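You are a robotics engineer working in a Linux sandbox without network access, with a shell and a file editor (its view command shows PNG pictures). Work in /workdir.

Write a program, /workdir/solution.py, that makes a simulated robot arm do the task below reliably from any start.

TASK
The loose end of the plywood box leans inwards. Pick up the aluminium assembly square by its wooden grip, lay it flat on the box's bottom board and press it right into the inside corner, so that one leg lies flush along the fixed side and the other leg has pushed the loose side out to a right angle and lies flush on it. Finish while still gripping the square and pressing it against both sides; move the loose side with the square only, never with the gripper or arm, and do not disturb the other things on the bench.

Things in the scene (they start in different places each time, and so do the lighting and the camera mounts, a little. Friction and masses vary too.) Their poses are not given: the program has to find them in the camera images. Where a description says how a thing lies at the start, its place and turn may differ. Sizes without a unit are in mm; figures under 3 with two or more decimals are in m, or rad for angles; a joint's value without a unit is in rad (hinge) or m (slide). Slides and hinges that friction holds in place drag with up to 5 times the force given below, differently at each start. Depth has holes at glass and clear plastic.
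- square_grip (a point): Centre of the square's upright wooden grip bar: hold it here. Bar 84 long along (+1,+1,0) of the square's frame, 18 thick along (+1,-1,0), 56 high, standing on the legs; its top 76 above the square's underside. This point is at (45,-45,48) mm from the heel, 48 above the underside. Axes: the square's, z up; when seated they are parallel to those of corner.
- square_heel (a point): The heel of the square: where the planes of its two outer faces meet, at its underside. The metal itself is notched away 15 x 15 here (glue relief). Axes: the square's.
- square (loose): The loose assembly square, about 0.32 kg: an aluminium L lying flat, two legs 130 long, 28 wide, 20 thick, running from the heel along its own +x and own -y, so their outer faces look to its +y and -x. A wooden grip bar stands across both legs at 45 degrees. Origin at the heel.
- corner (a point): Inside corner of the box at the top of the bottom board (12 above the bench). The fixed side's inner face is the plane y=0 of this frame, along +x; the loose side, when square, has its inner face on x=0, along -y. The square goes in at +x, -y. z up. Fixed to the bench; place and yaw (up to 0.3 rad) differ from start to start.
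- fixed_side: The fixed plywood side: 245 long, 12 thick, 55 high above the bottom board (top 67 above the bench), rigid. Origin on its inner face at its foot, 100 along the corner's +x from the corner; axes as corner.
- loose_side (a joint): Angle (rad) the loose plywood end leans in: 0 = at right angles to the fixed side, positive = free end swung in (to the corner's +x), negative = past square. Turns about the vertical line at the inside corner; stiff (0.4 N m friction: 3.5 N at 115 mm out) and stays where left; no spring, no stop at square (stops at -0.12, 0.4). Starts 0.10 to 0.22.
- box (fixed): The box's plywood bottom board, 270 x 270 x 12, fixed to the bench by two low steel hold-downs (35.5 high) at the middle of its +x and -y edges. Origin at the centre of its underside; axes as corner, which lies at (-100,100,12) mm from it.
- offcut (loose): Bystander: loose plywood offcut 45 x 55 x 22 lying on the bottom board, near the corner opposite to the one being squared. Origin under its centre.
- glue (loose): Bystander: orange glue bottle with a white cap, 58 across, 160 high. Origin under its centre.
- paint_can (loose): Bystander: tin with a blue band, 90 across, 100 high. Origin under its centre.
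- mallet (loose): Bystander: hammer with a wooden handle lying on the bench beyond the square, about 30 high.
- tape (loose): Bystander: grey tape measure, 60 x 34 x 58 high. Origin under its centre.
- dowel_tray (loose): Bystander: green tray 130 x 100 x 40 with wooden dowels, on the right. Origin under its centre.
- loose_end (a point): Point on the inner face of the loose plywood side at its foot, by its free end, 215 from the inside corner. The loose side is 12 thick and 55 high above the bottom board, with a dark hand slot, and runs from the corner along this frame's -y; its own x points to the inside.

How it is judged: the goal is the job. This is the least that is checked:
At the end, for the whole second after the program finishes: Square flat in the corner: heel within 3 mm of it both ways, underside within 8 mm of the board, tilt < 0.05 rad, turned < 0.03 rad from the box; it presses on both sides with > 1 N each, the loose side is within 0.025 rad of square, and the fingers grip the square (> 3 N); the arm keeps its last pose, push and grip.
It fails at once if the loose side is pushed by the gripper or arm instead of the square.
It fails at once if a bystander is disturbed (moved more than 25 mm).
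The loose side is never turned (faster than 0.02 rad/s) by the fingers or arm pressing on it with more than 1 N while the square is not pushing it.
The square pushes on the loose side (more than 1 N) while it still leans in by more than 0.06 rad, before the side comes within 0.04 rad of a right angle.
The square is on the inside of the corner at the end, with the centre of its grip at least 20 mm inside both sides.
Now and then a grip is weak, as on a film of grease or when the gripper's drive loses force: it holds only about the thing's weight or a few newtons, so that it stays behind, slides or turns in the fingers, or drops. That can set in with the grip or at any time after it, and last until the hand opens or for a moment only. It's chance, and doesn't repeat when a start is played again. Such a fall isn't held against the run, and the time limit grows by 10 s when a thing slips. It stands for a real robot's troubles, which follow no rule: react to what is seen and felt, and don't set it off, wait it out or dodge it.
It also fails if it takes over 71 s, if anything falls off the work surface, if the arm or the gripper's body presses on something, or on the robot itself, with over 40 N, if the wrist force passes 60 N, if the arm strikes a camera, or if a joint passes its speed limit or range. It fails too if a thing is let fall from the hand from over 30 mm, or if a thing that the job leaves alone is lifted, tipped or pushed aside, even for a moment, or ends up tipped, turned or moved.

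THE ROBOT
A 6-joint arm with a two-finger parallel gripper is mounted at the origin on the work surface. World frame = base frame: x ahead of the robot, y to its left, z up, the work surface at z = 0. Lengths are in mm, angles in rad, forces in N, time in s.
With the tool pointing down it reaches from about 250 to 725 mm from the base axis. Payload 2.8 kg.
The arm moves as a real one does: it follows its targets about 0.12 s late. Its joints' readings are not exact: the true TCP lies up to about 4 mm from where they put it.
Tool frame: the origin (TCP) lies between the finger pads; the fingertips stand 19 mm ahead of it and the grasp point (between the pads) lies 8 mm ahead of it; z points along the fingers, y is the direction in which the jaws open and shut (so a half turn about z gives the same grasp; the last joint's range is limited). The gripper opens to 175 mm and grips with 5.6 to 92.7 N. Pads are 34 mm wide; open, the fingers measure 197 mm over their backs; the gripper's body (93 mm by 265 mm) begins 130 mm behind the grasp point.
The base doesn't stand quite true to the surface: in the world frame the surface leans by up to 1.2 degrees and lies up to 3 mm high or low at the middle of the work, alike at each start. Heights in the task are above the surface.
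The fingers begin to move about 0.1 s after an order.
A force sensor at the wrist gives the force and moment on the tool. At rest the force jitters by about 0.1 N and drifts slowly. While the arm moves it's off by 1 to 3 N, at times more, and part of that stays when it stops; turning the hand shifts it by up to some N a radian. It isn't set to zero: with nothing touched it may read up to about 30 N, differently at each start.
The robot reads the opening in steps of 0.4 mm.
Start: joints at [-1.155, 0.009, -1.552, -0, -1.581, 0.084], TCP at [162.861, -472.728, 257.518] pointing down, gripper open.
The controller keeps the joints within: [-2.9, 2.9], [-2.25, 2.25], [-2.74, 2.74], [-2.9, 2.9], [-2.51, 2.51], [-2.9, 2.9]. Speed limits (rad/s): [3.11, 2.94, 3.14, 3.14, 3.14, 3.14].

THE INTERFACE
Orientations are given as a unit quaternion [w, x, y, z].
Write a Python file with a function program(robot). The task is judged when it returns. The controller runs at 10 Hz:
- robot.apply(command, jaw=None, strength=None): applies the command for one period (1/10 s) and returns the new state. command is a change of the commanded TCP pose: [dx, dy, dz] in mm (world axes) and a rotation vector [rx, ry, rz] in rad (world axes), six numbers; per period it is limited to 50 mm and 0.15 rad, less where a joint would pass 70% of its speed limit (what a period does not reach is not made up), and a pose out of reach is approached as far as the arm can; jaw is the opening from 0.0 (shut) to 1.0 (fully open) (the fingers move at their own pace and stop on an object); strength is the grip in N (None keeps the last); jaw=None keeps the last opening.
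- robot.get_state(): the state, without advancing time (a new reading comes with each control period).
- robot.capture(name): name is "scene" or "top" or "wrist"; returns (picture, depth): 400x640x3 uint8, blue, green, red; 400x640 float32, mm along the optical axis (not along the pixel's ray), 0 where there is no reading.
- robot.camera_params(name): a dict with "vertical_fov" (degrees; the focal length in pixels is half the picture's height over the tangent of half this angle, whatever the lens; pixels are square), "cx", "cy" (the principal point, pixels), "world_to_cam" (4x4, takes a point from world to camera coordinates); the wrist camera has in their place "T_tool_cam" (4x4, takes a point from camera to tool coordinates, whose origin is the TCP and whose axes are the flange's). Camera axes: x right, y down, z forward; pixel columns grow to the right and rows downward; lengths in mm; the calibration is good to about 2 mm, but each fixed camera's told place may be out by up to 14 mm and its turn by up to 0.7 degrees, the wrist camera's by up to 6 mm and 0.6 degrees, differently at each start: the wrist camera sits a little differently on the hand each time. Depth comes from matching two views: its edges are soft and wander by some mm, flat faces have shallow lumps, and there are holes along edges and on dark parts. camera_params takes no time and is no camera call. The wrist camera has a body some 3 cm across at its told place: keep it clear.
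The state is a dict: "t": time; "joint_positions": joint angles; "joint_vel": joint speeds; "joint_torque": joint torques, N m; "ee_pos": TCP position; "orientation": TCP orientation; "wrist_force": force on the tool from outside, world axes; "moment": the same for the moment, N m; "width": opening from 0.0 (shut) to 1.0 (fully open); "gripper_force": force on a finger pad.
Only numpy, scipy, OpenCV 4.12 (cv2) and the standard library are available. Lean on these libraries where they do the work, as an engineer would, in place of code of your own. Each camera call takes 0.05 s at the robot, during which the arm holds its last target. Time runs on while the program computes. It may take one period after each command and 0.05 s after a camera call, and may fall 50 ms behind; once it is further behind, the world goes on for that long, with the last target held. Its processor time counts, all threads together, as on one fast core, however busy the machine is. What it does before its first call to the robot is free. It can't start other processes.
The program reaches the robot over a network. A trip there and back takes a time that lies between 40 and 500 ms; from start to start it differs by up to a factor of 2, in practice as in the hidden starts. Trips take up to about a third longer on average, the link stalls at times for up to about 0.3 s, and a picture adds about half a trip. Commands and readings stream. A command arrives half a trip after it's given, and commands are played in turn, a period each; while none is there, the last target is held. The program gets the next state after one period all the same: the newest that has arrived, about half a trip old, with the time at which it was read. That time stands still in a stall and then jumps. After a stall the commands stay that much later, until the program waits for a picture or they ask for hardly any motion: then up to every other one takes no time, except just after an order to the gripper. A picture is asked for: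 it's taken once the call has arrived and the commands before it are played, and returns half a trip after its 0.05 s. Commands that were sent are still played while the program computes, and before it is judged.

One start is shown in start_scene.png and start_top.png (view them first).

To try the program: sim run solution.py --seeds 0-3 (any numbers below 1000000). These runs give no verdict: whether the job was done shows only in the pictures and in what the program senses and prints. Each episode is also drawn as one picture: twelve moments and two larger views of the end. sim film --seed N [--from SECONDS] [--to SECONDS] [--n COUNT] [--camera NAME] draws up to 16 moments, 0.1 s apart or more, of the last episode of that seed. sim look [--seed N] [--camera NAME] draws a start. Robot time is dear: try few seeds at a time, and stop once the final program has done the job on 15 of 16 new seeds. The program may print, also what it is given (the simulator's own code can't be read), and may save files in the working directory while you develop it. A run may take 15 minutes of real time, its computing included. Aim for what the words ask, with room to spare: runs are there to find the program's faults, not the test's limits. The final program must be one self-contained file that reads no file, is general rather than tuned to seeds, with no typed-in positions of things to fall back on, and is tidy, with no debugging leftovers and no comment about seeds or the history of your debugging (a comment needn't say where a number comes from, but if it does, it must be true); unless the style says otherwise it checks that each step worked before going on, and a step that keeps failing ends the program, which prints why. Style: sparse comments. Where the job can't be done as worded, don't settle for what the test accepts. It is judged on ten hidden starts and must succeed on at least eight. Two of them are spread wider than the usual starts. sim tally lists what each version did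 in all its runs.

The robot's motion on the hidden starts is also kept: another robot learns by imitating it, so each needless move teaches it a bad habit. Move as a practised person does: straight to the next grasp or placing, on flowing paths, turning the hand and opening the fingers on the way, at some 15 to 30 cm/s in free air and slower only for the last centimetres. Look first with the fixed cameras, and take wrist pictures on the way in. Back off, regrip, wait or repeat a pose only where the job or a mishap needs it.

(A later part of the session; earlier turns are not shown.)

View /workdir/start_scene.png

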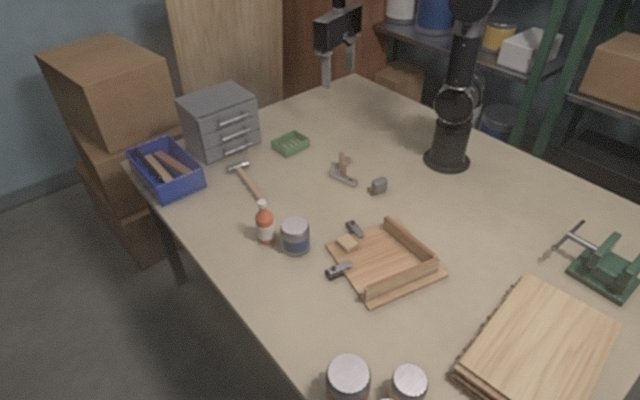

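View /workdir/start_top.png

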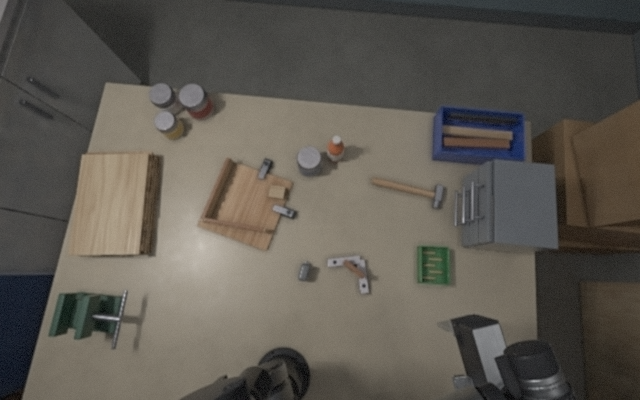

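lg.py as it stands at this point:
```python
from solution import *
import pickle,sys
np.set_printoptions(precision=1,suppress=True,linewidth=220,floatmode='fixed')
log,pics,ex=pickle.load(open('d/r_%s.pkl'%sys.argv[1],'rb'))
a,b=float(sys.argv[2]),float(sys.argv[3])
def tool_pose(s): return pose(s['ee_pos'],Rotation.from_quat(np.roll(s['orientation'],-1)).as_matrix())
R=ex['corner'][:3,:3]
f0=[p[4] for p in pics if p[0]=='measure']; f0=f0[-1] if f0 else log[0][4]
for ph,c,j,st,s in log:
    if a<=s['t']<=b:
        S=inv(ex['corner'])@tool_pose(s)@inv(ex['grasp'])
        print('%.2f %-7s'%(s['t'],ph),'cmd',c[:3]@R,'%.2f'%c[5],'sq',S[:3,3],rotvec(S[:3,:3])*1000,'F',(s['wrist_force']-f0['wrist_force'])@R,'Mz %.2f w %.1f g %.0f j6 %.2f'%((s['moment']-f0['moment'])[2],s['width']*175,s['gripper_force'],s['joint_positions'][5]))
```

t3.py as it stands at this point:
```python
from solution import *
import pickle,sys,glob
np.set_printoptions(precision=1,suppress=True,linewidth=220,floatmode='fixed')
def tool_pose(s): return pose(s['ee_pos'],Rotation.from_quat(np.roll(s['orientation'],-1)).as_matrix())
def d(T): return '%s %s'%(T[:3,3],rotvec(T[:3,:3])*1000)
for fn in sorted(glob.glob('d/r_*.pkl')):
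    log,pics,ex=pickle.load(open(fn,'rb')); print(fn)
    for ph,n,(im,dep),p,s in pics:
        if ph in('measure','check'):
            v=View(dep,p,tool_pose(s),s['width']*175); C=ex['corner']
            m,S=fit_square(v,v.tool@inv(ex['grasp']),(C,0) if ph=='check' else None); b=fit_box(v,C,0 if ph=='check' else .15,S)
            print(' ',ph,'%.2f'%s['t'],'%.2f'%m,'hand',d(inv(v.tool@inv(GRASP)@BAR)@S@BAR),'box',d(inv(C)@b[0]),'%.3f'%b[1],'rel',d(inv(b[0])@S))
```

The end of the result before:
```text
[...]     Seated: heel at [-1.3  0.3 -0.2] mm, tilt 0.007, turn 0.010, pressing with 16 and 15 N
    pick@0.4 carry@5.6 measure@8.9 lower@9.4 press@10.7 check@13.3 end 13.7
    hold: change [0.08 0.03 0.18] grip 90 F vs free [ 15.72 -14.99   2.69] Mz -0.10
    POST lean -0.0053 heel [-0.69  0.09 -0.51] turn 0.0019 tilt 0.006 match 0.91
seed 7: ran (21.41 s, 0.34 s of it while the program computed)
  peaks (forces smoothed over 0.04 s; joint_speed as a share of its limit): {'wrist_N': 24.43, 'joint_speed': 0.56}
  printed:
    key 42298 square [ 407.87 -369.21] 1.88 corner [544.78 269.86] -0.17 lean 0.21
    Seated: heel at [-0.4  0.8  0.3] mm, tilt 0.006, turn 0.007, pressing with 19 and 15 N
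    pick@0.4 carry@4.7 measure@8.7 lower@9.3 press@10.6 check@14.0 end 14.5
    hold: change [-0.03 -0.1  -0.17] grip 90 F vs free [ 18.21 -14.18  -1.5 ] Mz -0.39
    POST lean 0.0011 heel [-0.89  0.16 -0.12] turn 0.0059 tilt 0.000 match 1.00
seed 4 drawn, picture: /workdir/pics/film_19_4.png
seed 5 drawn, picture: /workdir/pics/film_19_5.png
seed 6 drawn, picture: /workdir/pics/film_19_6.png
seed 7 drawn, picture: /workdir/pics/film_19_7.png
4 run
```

```bash
cd /workdir; python3 lg.py 42298 3.2 14.6 | cut -c1-170; python3 t3.py | tail -32
```

View /workdir/pics/film_19_7.png

```text
3.29 pick    cmd [ 0.1 -0.5 -5.1] -0.00 sq [ -32.3 -658.2   67.3] [   4.9   -6.7 2229.9] F [ 1.0 -1.9  2.9] Mz 0.30 w 80.0 g 0 j6 2.87
3.39 pick    cmd [  0.2  -0.8 -10.4] -0.00 sq [ -32.0 -658.3   67.2] [   4.2   -6.7 2230.0] F [ 0.7 -1.8  3.0] Mz 0.28 w 79.6 g 0 j6 2.87
3.49 pick    cmd [  0.2  -0.7 -14.7] -0.00 sq [ -30.6 -658.9   66.5] [   0.9   -6.9 2230.0] F [ 0.9 -1.9  4.0] Mz 0.30 w 62.5 g 0 j6 2.87
3.59 pick    cmd [  0.1  -0.3 -16.1] -0.00 sq [ -29.1 -659.5   61.8] [  -2.4   -7.1 2231.1] F [ 0.7 -0.8  4.0] Mz 0.28 w 55.1 g 0 j6 2.87
3.69 pick    cmd [  0.1   0.0 -14.5] 0.00 sq [ -29.6 -659.7   50.5] [  -0.8   -8.5 2231.3] F [ 1.6 -2.3  4.2] Mz 0.29 w 54.0 g 0 j6 2.87
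3.79 pick    cmd [  0.0   0.1 -11.1] 0.00 sq [ -30.5 -659.9   35.1] [   1.5  -11.8 2229.4] F [ 0.8 -1.5  3.6] Mz 0.28 w 54.0 g 0 j6 2.86
3.89 pick    cmd [ 0.0  0.0 -6.7] 0.00 sq [ -31.3 -660.2   19.0] [   3.3  -13.1 2228.0] F [ 0.3 -2.4  4.5] Mz 0.30 w 54.0 g 0 j6 2.86
3.99 pick    cmd [ 0.0  0.0 -3.0] 0.00 sq [ -31.7 -660.1    4.6] [   4.4  -14.0 2227.6] F [ 2.2 -1.9  2.1] Mz 0.29 w 54.0 g 0 j6 2.86
4.09 pick    cmd [ 0.0  0.0 -0.8] 0.00 sq [ -31.9 -660.0   -6.2] [   4.8  -14.6 2227.4] F [ 0.3 -1.8  1.6] Mz 0.29 w 54.0 g 0 j6 2.86
4.19 pick    cmd [ 0.0  0.0 -0.1] 0.00 sq [ -31.8 -660.1  -12.7] [   4.3  -14.8 2227.1] F [ 0.9 -2.7  2.3] Mz 0.30 w 54.0 g 0 j6 2.86
4.29 pick    cmd [0.0 0.0 0.0] 0.00 sq [ -31.5 -660.2  -15.5] [   3.2  -14.9 2227.0] F [ 0.9 -1.8  2.9] Mz 0.29 w 54.0 g 0 j6 2.86
4.39 pick    cmd [0.0 0.0 0.0] 0.00 sq [ -31.1 -660.4  -16.3] [   2.0  -15.1 2227.0] F [ 0.8 -1.7  3.0] Mz 0.29 w 54.0 g 0 j6 2.86
4.49 pick    cmd [0.0 0.0 0.0] 0.00 sq [ -31.0 -660.4  -16.3] [   1.5  -15.2 2227.0] F [ 1.3 -1.5  3.0] Mz 0.29 w 53.6 g 0 j6 2.86
4.59 pick    cmd [0.0 0.0 0.0] 0.00 sq [ -31.1 -660.5  -16.4] [   1.5  -15.2 2226.8] F [ 0.9 -1.5  3.1] Mz 0.28 w 36.5 g 0 j6 2.86
4.69 pick    cmd [0.0 0.0 0.0] 0.00 sq [ -31.0 -660.3  -16.6] [   1.4  -15.8 2227.5] F [ 1.9 -1.1  5.0] Mz 0.29 w 17.9 g 22 j6 2.86
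4.79 carry   cmd [ 0.0 -0.0  1.7] 0.00 sq [ -30.9 -660.3  -16.5] [   1.4  -15.8 2227.6] F [ 1.0 -1.2  6.5] Mz 0.28 w 17.9 g 22 j6 2.86
4.89 carry   cmd [ 0.0 -0.0  6.7] 0.00 sq [ -30.9 -660.3  -16.5] [   1.4  -15.8 2227.5] F [ 1.1 -1.1  6.5] Mz 0.27 w 17.9 g 22 j6 2.86
4.98 carry   cmd [ 0.0 -0.0 13.3] 0.00 sq [ -30.9 -660.3  -16.6] [   1.5  -15.8 2227.6] F [ 1.1 -1.1  6.6] Mz 0.28 w 17.9 g 22 j6 2.86
5.09 carry   cmd [ 0.0 -0.0 18.3] 0.00 sq [ -31.5 -660.0  -16.5] [   3.1  -15.8 2227.5] F [ 1.9 -1.7  0.8] Mz 0.29 w 17.9 g 22 j6 2.86
5.19 carry   cmd [ 0.0 -0.0 20.0] 0.00 sq [ -34.6 -658.7  -11.8] [  12.9  -15.3 2227.1] F [ 0.1 -2.1 -2.2] Mz 0.29 w 17.9 g 22 j6 2.86
5.29 carry   cmd [ 0.3  1.0 18.8] 0.01 sq [ -33.4 -659.1    2.9] [  10.2  -15.5 2227.0] F [ 0.2 -2.7 -1.7] Mz 0.28 w 17.9 g 22 j6 2.86
5.39 carry   cmd [ 1.1  4.6 14.8] 0.04 sq [ -31.8 -659.8   22.4] [   5.2  -15.8 2227.0] F [ 1.9 -2.2 -0.2] Mz 0.30 w 17.9 g 22 j6 2.86
5.49 carry   cmd [ 2.2 10.0  8.6] 0.08 sq [ -31.2 -660.0   42.3] [   3.3  -16.1 2227.3] F [ 0.7 -1.3  0.1] Mz 0.27 w 17.9 g 22 j6 2.86
5.59 carry   cmd [ 3.3 14.9  3.1] 0.11 sq [ -30.3 -659.9   60.6] [   2.1  -16.2 2238.5] F [ 1.4 -2.0 -0.8] Mz 0.29 w 17.9 g 22 j6 2.85
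5.69 carry   cmd [ 3.8 17.2  0.5] 0.13 sq [ -26.7 -656.0   75.1] [   0.9  -16.5 2277.7] F [ 1.3 -3.3  0.1] Mz 0.28 w 17.9 g 22 j6 2.82
5.79 carry   cmd [ 3.9 17.6 -0.0] 0.13 sq [ -19.4 -646.4   83.7] [   0.7  -16.9 2354.7] F [-0.1 -3.3  1.0] Mz 0.30 w 17.9 g 22 j6 2.76
5.89 carry   cmd [ 3.9 17.6 -0.0] 0.13 sq [  -7.5 -632.2   89.0] [  -3.0  -17.2 2464.1] F [ 0.9 -1.9  1.6] Mz 0.27 w 17.9 g 22 j6 2.68
5.99 carry   cmd [ 3.9 17.6 -0.0] 0.13 sq [   4.9 -613.9   90.4] [  -3.7  -17.5 2591.5] F [ 0.7 -2.5  0.4] Mz 0.26 w 17.9 g 22 j6 2.59
6.09 carry   cmd [ 3.9 17.6 -0.0] 0.13 sq [  16.8 -593.5   90.4] [  -2.5  -17.9 2725.0] F [ 1.2 -2.5 -0.2] Mz 0.24 w 17.9 g 22 j6 2.49
6.19 carry   cmd [ 3.9 17.6 -0.0] 0.13 sq [  28.5 -571.9   90.3] [  -1.6  -18.4 2859.7] F [ 1.4 -1.7  0.5] Mz 0.23 w 17.9 g 22 j6 2.39
6.29 carry   cmd [ 3.9 17.6 -0.0] 0.13 sq [  39.8 -549.5   90.4] [  -1.2  -18.8 2994.6] F [-0.4 -1.5  1.7] Mz 0.19 w 17.9 g 22 j6 2.29
6.39 carry   cmd [ 3.9 17.6 -0.0] 0.13 sq [  50.3 -526.1   90.4] [  -0.7  -19.2 3129.6] F [ 2.3 -1.2  0.4] Mz 0.18 w 17.9 g 22 j6 2.19
6.49 carry   cmd [ 3.9 17.6 -0.0] 0.13 sq [  60.1 -501.9   90.4] [    0.3    18.2 -3018.6] F [1.5 0.2 1.3] Mz 0.16 w 17.9 g 22 j6 2.09
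6.59 carry   cmd [ 3.9 17.6 -0.0] 0.13 sq [  68.8 -477.1   90.5] [    0.2    16.4 -2883.6] F [ 2.6 -1.3  0.6] Mz 0.14 w 17.9 g 22 j6 1.99
6.69 carry   cmd [ 3.9 17.6 -0.0] 0.13 sq [  75.8 -451.7   90.6] [   -0.1    14.9 -2748.6] F [ 1.5 -1.2 -0.7] Mz 0.10 w 17.9 g 22 j6 1.89
6.79 carry   cmd [ 3.9 17.6 -0.0] 0.13 sq [  82.4 -425.9   91.0] [    0.7    13.2 -2613.5] F [ 1.5 -2.7  0.9] Mz 0.07 w 17.9 g 22 j6 1.79
6.89 carry   cmd [ 3.9 17.6 -0.0] 0.13 sq [  88.4 -399.8   91.2] [    1.2    11.6 -2478.5] F [ 1.9 -0.9 -0.4] Mz 0.04 w 17.9 g 22 j6 1.68
6.99 carry   cmd [ 3.9 17.6 -0.0] 0.13 sq [  93.1 -373.4   91.2] [    1.6    10.2 -2343.5] F [ 1.4 -1.5  1.2] Mz 0.01 w 17.9 g 22 j6 1.58
7.09 carry   cmd [ 3.9 17.6 -0.0] 0.13 sq [  96.8 -347.2   91.4] [    2.3     8.5 -2208.6] F [ 0.5 -0.8 -0.1] Mz -0.00 w 17.9 g 22 j6 1.48
7.19 carry   cmd [ 3.9 17.6 -0.0] 0.13 sq [  99.2 -320.9   91.5] [    2.7     7.1 -2073.4] F [ 1.6 -0.7  0.7] Mz -0.03 w 17.9 g 22 j6 1.38
7.29 carry   cmd [ 3.9 17.6 -0.0] 0.13 sq [ 100.2 -295.1   91.5] [    2.3     6.1 -1938.4] F [ 2.7 -0.6  1.9] Mz -0.04 w 17.9 g 22 j6 1.28
7.39 carry   cmd [ 3.9 17.6 -0.0] 0.13 sq [ 100.1 -269.7   91.5] [    2.1     5.1 -1803.5] F [ 1.4 -0.0 -1.4] Mz -0.07 w 17.9 g 22 j6 1.17
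7.49 carry   cmd [ 3.9 17.6 -0.0] 0.13 sq [  99.0 -244.9   91.6] [    2.0     4.1 -1668.4] F [ 1.8 -0.1 -0.1] Mz -0.08 w 17.9 g 22 j6 1.07
7.59 carry   cmd [ 3.9 17.6 -0.0] 0.13 sq [  97.0 -220.9   91.6] [    1.8     3.2 -1533.4] F [1.8 0.8 1.0] Mz -0.09 w 17.9 g 22 j6 0.96
7.69 carry   cmd [ 3.9 17.6 -0.0] 0.13 sq [  94.2 -197.7   91.6] [    1.6     2.4 -1398.4] F [ 1.5  2.2 -0.6] Mz -0.10 w 17.9 g 22 j6 0.86
7.79 carry   cmd [ 3.9 17.6 -0.0] 0.13 sq [  90.7 -175.4   91.7] [    1.6     1.6 -1263.4] F [ 1.8  0.2 -0.2] Mz -0.11 w 17.9 g 22 j6 0.75
7.89 carry   cmd [ 3.9 17.6 -0.0] 0.13 sq [  86.6 -154.2   91.6] [    1.4     0.9 -1128.4] F [1.0 0.8 0.6] Mz -0.11 w 17.9 g 22 j6 0.64
7.99 carry   cmd [ 3.9 17.6 -0.0] 0.13 sq [  82.1 -134.1   91.7] [   1.4    0.2 -993.3] F [ 0.4 -0.8  2.5] Mz -0.11 w 17.9 g 22 j6 0.53
8.09 carry   cmd [ 3.9 17.6 -0.0] 0.13 sq [  77.4 -115.2   91.7] [   1.4   -0.5 -858.2] F [0.2 0.2 0.2] Mz -0.10 w 17.9 g 22 j6 0.42
8.19 carry   cmd [ 3.9 17.6 -0.0] 0.13 sq [ 72.5 -97.5  91.7] [   1.3   -1.1 -723.3] F [ 0.2  0.6 -0.2] Mz -0.09 w 17.9 g 22 j6 0.31
8.29 carry   cmd [ 3.6 16.3 -0.0] 0.13 sq [ 67.7 -80.9  91.7] [   1.3   -1.5 -588.3] F [ 1.2 -1.0 -0.3] Mz -0.10 w 17.9 g 22 j6 0.20
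8.39 carry   cmd [ 2.7 12.3 -0.0] 0.09 sq [ 63.1 -65.5  91.7] [   1.4   -2.0 -453.3] F [-0.8  0.6 -1.7] Mz -0.06 w 17.9 g 22 j6 0.09
8.49 carry   cmd [ 1.5  6.6 -0.0] 0.05 sq [ 59.0 -51.3  91.7] [   1.5   -2.6 -320.8] F [0.2 1.0 0.2] Mz -0.05 w 17.9 g 22 j6 -0.02
8.59 carry   cmd [ 0.4  2.0 -0.0] 0.02 sq [ 55.7 -39.3  91.5] [   1.5   -3.0 -201.9] F [0.5 1.9 1.5] Mz -0.03 w 17.9 g 22 j6 -0.12
8.69 carry   cmd [ 0.0  0.2 -0.0] 0.00 sq [ 53.4 -30.5  91.2] [   1.5   -3.1 -112.6] F [ 1.1  0.9 -0.2] Mz -0.02 w 17.9 g 22 j6 -0.19
8.79 measure cmd [0.0 0.0 0.0] 0.00 sq [ 52.2 -25.8  90.8] [  1.3  -2.9 -60.9] F [-0.3  0.6  0.2] Mz -0.02 w 17.9 g 22 j6 -0.23
8.89 measure cmd [0.0 0.0 0.0] 0.00 sq [ 51.5 -24.5  90.7] [  0.1  -2.7 -39.1] F [ 0.6 -0.1 -0.1] Mz 0.00 w 17.9 g 22 j6 -0.25
9.38 lower   cmd [-0.1  0.3 -1.3] 0.00 sq [ 50.5 -23.9  89.5] [ -3.4  -1.8 -27.9] F [-0.2 -0.3  0.1] Mz 0.00 w 17.9 g 22 j6 -0.26
9.47 lower   cmd [-0.6  1.3 -5.1] 0.00 sq [ 50.4 -23.9  89.4] [ -3.6  -1.8 -27.6] F [-0.2 -0.3  0.2] Mz -0.00 w 17.9 g 22 j6 -0.26
9.58 lower   cmd [ -1.1   2.6 -10.3] 0.00 sq [ 50.4 -23.8  89.4] [ -3.8  -1.7 -27.4] F [-0.1 -0.1  0.2] Mz 0.01 w 17.9 g 22 j6 -0.26
9.68 lower   cmd [ -1.5   3.5 -14.2] 0.01 sq [ 50.1 -23.5  88.8] [ -4.0  -1.3 -26.8] F [-0.4 -0.5  1.7] Mz 0.01 w 17.9 g 22 j6 -0.26
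9.78 lower   cmd [ -1.7   3.8 -15.3] 0.01 sq [ 50.3 -21.9  83.6] [ -2.9  -3.3 -24.8] F [0.4 0.2 0.7] Mz 0.00 w 17.9 g 22 j6 -0.26
9.88 lower   cmd [ -1.6   3.5 -14.1] 0.00 sq [ 48.9 -19.9  72.6] [ -3.0  -3.0 -20.9] F [ 1.2 -0.5  0.9] Mz 0.01 w 17.9 g 22 j6 -0.26
9.98 lower   cmd [ -1.3   2.9 -11.2] 0.00 sq [ 46.8 -17.2  57.9] [ -3.6  -1.9 -15.7] F [ 0.8 -0.0  0.0] Mz -0.00 w 17.9 g 22 j6 -0.26
10.08 lower   cmd [-1.0  2.1 -7.4] 0.00 sq [ 44.7 -14.1  42.6] [-3.9 -1.3 -9.9] F [ 0.0 -0.3 -1.2] Mz 0.00 w 17.9 g 22 j6 -0.26
10.18 lower   cmd [-0.8  1.5 -4.4] 0.00 sq [ 42.5 -10.5  28.8] [-2.6 -0.3 -4.8] F [-1.0 -0.2 -0.6] Mz 0.00 w 17.9 g 22 j6 -0.26
10.28 lower   cmd [-0.8  1.2 -2.6] 0.00 sq [40.8 -7.6 17.9] [-1.5  0.1 -0.8] F [-0.2  0.4 -0.4] Mz -0.00 w 17.9 g 22 j6 -0.26
10.38 lower   cmd [-0.7  1.1 -1.6] 0.00 sq [39.8 -5.3 10.7] [-0.5 -0.0  0.5] F [-0.8 -0.6  0.0] Mz 0.02 w 17.9 g 22 j6 -0.26
10.48 lower   cmd [-0.5  0.7 -0.8] 0.00 sq [39.2 -3.6  6.6] [ 0.2 -0.7  0.6] F [ 0.1 -0.4  0.0] Mz -0.00 w 17.9 g 22 j6 -0.26
10.58 lower   cmd [-0.3  0.4 -0.4] 0.00 sq [38.6 -2.3  4.1] [ 0.6 -1.2  0.4] F [ 0.0 -0.1  0.5] Mz 0.01 w 17.9 g 22 j6 -0.25
10.68 press   cmd [-1.2  0.3 -0.1] 0.00 sq [38.0 -1.2  2.6] [ 1.0 -1.3  0.2] F [-0.3 -0.1  0.7] Mz 0.00 w 17.9 g 22 j6 -0.25
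10.78 press   cmd [-1.2  0.3 -0.1] 0.00 sq [37.4 -0.5  1.6] [ 0.8 -1.0 -0.2] F [ 0.1 -2.2  0.8] Mz -0.17 w 17.9 g 22 j6 -0.25
10.88 press   cmd [-1.2  0.2 -0.1] 0.00 sq [36.8 -0.4  1.0] [ 0.4 -0.5 -0.8] F [ 0.4 -2.5  1.3] Mz -0.22 w 17.9 g 22 j6 -0.25
10.98 press   cmd [-2.2  0.2 -0.0] 0.00 sq [36.0 -0.2 -0.0] [-0.2  0.1 -1.0] F [ 2.7 -6.5 16.6] Mz -0.33 w 17.9 g 22 j6 -0.25
11.08 press   cmd [-2.2  0.0  0.3] -0.00 sq [35.7  0.2  0.1] [ 0.2 -0.6 -2.6] F [ 4.5 -7.2  9.7] Mz -0.70 w 17.9 g 89 j6 -0.25
11.18 press   cmd [-2.2 -0.0  0.1] 0.00 sq [34.7  0.2  0.0] [ 0.2 -1.0 -3.2] F [ 4.8 -7.5 11.8] Mz -0.72 w 17.9 g 90 j6 -0.24
11.28 press   cmd [-2.2 -0.0  0.2] 0.00 sq [32.7  0.3  0.1] [ 0.1 -0.9 -3.4] F [ 4.6 -7.5 10.7] Mz -0.70 w 17.9 g 90 j6 -0.24
11.37 press   cmd [-2.2 -0.0  0.1] 0.00 sq [30.7  0.2  0.1] [-0.1 -0.5 -3.2] F [ 4.2 -6.8  9.1] Mz -0.69 w 17.9 g 90 j6 -0.24
11.37 press   cmd [-2.2  0.0  0.1] 0.00 sq [30.7  0.2  0.1] [-0.1 -0.5 -3.2] F [ 4.2 -6.8  9.1] Mz -0.69 w 17.9 g 90 j6 -0.24
11.37 press   cmd [-2.2  0.0  0.0] 0.00 sq [30.7  0.2  0.1] [-0.1 -0.5 -3.2] F [ 4.2 -6.8  9.1] Mz -0.69 w 17.9 g 90 j6 -0.24
11.68 press   cmd [-2.2  0.0  0.0] 0.00 sq [25.6  0.3  0.1] [-0.6  0.2 -2.5] F [ 4.3 -7.6  7.7] Mz -0.61 w 17.9 g 90 j6 -0.24
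11.78 press   cmd [-2.2  0.0  0.1] -0.00 sq [25.5  0.2  0.1] [-0.6  0.2 -2.6] F [ 4.8 -7.4  8.6] Mz -0.59 w 17.9 g 90 j6 -0.24
11.88 press   cmd [-2.2 -0.0  0.1] -0.00 sq [25.4  0.3  0.1] [-0.1 -1.6 -2.7] F [ 9.1 -7.1  5.6] Mz -0.48 w 17.9 g 90 j6 -0.24
11.93 press   cmd [-2.2 -0.0  0.0] 0.00 sq [25.3  0.3  0.0] [ 0.1 -2.9 -2.6] F [11.7 -7.4  4.6] Mz -0.45 w 17.9 g 90 j6 -0.24
12.08 press   cmd [-2.2  0.0  0.0] 0.00 sq [22.1  0.0  0.1] [-0.1 -3.5 -1.3] F [10.9 -8.0  3.6] Mz 0.04 w 17.9 g 90 j6 -0.23
12.18 press   cmd [-2.2  0.0 -0.0] 0.00 sq [19.8  0.0  0.2] [-0.2 -3.4 -0.9] F [10.5 -7.4  3.7] Mz 0.09 w 17.9 g 90 j6 -0.23
12.28 press   cmd [-2.2  0.1 -0.0] 0.00 sq [17.5 -0.0  0.1] [-0.3 -3.3 -0.7] F [10.8 -7.0  3.3] Mz 0.13 w 17.9 g 90 j6 -0.23
12.38 press   cmd [-2.2  0.1 -0.0] 0.00 sq [15.2  0.0  0.2] [-0.3 -3.2 -0.5] F [ 9.6 -6.9  3.0] Mz 0.19 w 17.9 g 90 j6 -0.23
12.48 press   cmd [-1.9  0.1 -0.0] 0.00 sq [12.9 -0.0  0.1] [-0.4 -2.9 -0.2] F [ 9.5 -6.8  2.6] Mz 0.24 w 17.9 g 90 j6 -0.23
12.58 press   cmd [-0.9  0.1 -0.0] 0.00 sq [10.7 -0.0  0.2] [-0.5 -2.8  0.1] F [ 9.6 -6.4  2.1] Mz 0.27 w 17.9 g 90 j6 -0.23
12.68 press   cmd [-0.4  0.1 -0.0] 0.00 sq [ 8.6 -0.1  0.2] [-0.7 -2.4  0.3] F [10.0 -5.2  2.6] Mz 0.32 w 17.9 g 90 j6 -0.22
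12.78 press   cmd [-0.4  0.2 -0.0] 0.00 sq [ 6.4 -0.0  0.2] [-0.9 -2.1  0.6] F [ 9.6 -5.6  2.8] Mz 0.35 w 17.9 g 90 j6 -0.22
12.88 press   cmd [-0.4  0.2 -0.0] 0.00 sq [ 4.2 -0.0  0.2] [-1.1 -1.7  0.7] F [ 9.1 -5.5  2.7] Mz 0.36 w 17.9 g 90 j6 -0.22
12.98 press   cmd [-0.5  0.2 -0.0] 0.00 sq [ 2.1 -0.0  0.2] [-1.4 -1.2  1.1] F [ 9.0 -5.7  2.1] Mz 0.38 w 17.9 g 90 j6 -0.22
13.08 press   cmd [-0.5  0.2 -0.0] -0.00 sq [ 0.7 -0.0  0.3] [-1.6 -0.9  1.1] F [ 9.2 -6.0  1.8] Mz 0.34 w 17.9 g 90 j6 -0.22
13.18 press   cmd [-0.4  0.5 -0.0] -0.00 sq [0.3 0.0 0.2] [-1.7 -1.0  0.9] F [11.4 -7.4  1.9] Mz 0.28 w 17.9 g 90 j6 -0.22
13.28 press   cmd [-0.3  0.4 -0.0] -0.00 sq [0.2 0.1 0.3] [-1.4 -1.6  0.4] F [13.6 -8.2  1.1] Mz 0.25 w 17.9 g 90 j6 -0.22
13.38 press   cmd [-0.1  0.4 -0.0] -0.00 sq [0.2 0.3 0.3] [-1.1 -2.1  0.2] F [14.7 -8.8  0.6] Mz 0.19 w 17.9 g 90 j6 -0.22
13.48 press   cmd [-0.1  0.4 -0.1] 0.00 sq [0.2 0.3 0.4] [-0.8 -2.6 -0.2] F [16.1 -9.3  0.4] Mz 0.12 w 17.9 g 90 j6 -0.22
13.58 press   cmd [-0.0  0.3 -0.1] 0.00 sq [0.1 0.5 0.4] [-0.7 -3.0 -1.0] F [ 17.8 -11.1   0.1] Mz -0.04 w 17.9 g 90 j6 -0.22
13.68 press   cmd [ 0.0  0.2 -0.1] 0.00 sq [0.1 0.7 0.4] [-0.7 -3.1 -1.7] F [ 18.7 -13.0   0.5] Mz -0.20 w 17.9 g 90 j6 -0.21
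13.78 press   cmd [ 0.0  0.2 -0.1] 0.00 sq [0.0 0.8 0.3] [-1.0 -3.3 -2.1] F [ 19.2 -14.0   0.3] Mz -0.30 w 17.9 g 90 j6 -0.21
13.88 press   cmd [ 0.0  0.1 -0.1] 0.00 sq [0.1 0.9 0.3] [-1.1 -3.3 -2.4] F [ 19.5 -14.6   0.7] Mz -0.34 w 17.9 g 90 j6 -0.21
13.98 press   cmd [ 0.0  0.1 -0.1] 0.00 sq [0.0 0.9 0.4] [-1.0 -3.3 -2.5] F [ 19.6 -15.0   0.9] Mz -0.35 w 17.9 g 90 j6 -0.21
14.47 check   cmd [0.0 0.0 0.0] 0.00 sq [0.0 0.9 0.3] [-1.1 -3.3 -2.5] F [ 18.6 -14.9  -0.7] Mz -0.38 w 17.9 g 90 j6 -0.21
14.57 post    cmd [0.0 0.0 0.0] 0.00 sq [0.0 0.9 0.4] [-1.0 -3.3 -2.4] F [ 18.5 -14.9  -0.8] Mz -0.37 w 17.9 g 90 j6 -0.21
d/r_19324.pkl
  measure 9.38 1.00 hand [ 1.6 -1.7 -1.1] [ 0.7  3.1 15.7] box [-0.0  0.1 -0.0] [-0.5 -0.1 -0.2] 0.167 rel [ 50.6 -28.8  86.1] [-7.5  2.0  3.3]
  check 13.61 1.00 hand [ 1.3 -1.2 -1.2] [ 0.4 -3.3 11.2] box [-0.8  0.6 -0.0] [ 2.0 -0.4  2.5] 0.001 rel [-0.5 -0.3 -0.2] [ 0.9 -5.7  7.6]
d/r_25931.pkl
  measure 8.97 1.00 hand [ 0.3  0.2 -4.8] [-5.5  2.9 16.2] box [-0.0 -0.1  0.0] [-0.1  0.1  0.5] 0.206 rel [ 49.4 -21.8  93.3] [-11.8  -1.9  -6.0]
  check 14.03 1.00 hand [ 0.6  0.8 -5.1] [-7.6 -1.2  6.9] box [0.7 0.5 0.5] [ 1.6 -0.4  2.8] -0.007 rel [-0.6 -0.1 -0.2] [-0.7 -5.5  2.4]
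d/r_32804.pkl
  measure 13.72 1.00 hand [ 1.5 -1.5 -1.5] [-6.1  5.3 12.5] box [-0.1  0.1  0.0] [ 0.4  0.3 -0.3] 0.121 rel [ 35.0 -23.5  93.0] [-12.2   4.2 -14.3]
  check 17.84 1.00 hand [ 1.7 -0.9 -2.0] [-1.5 -0.2  4.5] box [-0.6  0.6  0.5] [1.9 0.2 3.4] -0.002 rel [-0.5  0.4  0.0] [ 4.8 -3.4  2.2]
d/r_34705.pkl
  measure 11.69 1.00 hand [ 1.4 -1.2 -1.0] [-1.0 -1.4  6.2] box [-0.0  0.1 -0.0] [-0.0 -0.4 -0.4] 0.131 rel [ 51.1 -22.6  94.8] [-1.9  4.9 -6.3]
  check 16.25 1.00 hand [ 1.6 -0.6 -1.0] [-4.4 -2.0 -3.1] box [-1.1  1.0  0.9] [2.3 0.1 0.5] 0.003 rel [-0.1 -0.1 -0.4] [-6.5 -4.2 -3.6]
d/r_42298.pkl
  measure 9.23 1.00 hand [ 1.2  1.7 -1.0] [-5.5  0.8 17.7] box [-0.0 -0.1  0.0] [-0.3  0.1  0.9] 0.209 rel [ 49.8 -24.9  89.8] [ -2.1  -2.3 -11.6]
  check 14.38 1.00 hand [ 1.2  1.9 -1.1] [-5.4 -1.9  9.9] box [0.4 1.8 0.5] [ 1.4 -0.2 -1.6] 0.039 rel [-0.8 -1.0 -0.2] [ 0.0 -5.2  9.0]
d/r_54512.pkl
  measure 13.18 1.00 hand [-0.1  4.6 -1.0] [-5.1  8.9 12.8] box [-0.1  0.1  0.0] [ 0.8  0.1 -0.5] 0.164 rel [ 50.9 -21.0  91.0] [-16.3   6.9  -3.4]
  check 17.54 1.00 hand [-0.1  4.2 -1.2] [-4.7  6.4 11.9] box [0.4 1.3 0.5] [ 1.9  0.0 -3.6] 0.004 rel [-0.3 -1.6  0.3] [-0.7 -5.2 13.6]
d/r_83061.pkl
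  measure 17.19 1.00 hand [-1.2 -1.5 -1.2] [ 0.8  5.9 16.7] box [ 0.1 -0.0  0.1] [-0.2  0.1  0.2] 0.160 rel [ 43.6 -29.3  89.3] [-15.5  -0.5  -2.4]
  check 22.23 1.00 hand [-0.9 -0.4 -4.9] [-0.5  7.9  1.4] box [ 0.4  0.2 -0.8] [-0.4  0.1 -2.8] 0.001 rel [-0.5 -0.3 -0.1] [-4.7 -0.6  2.2]
d/r_94212.pkl
  measure 7.89 1.00 hand [ 0.5  0.6 -0.8] [0.4 5.0 8.8] box [-0.2 -0.4 -0.2] [-0.5 -0.5 -1.5] 0.204 rel [ 48.2 -28.4  89.5] [-10.9   4.2 -14.6]
  measure 13.83 1.00 hand [-0.1  0.5 -0.8] [-1.4  2.1 16.2] box [-0.1  0.1 -0.0] [ 0.2 -0.3  0.3] 0.105 rel [19.6 -7.0  7.3] [-2.0 -0.2 13.3]
  check 16.88 1.00 hand [ 0.1  0.7 -0.8] [-2.2  1.1  3.5] box [0.5 0.2 0.0] [0.7 0.1 0.9] 0.007 rel [-0.6 -0.3 -0.2] [-3.5 -5.5  2.2]
```

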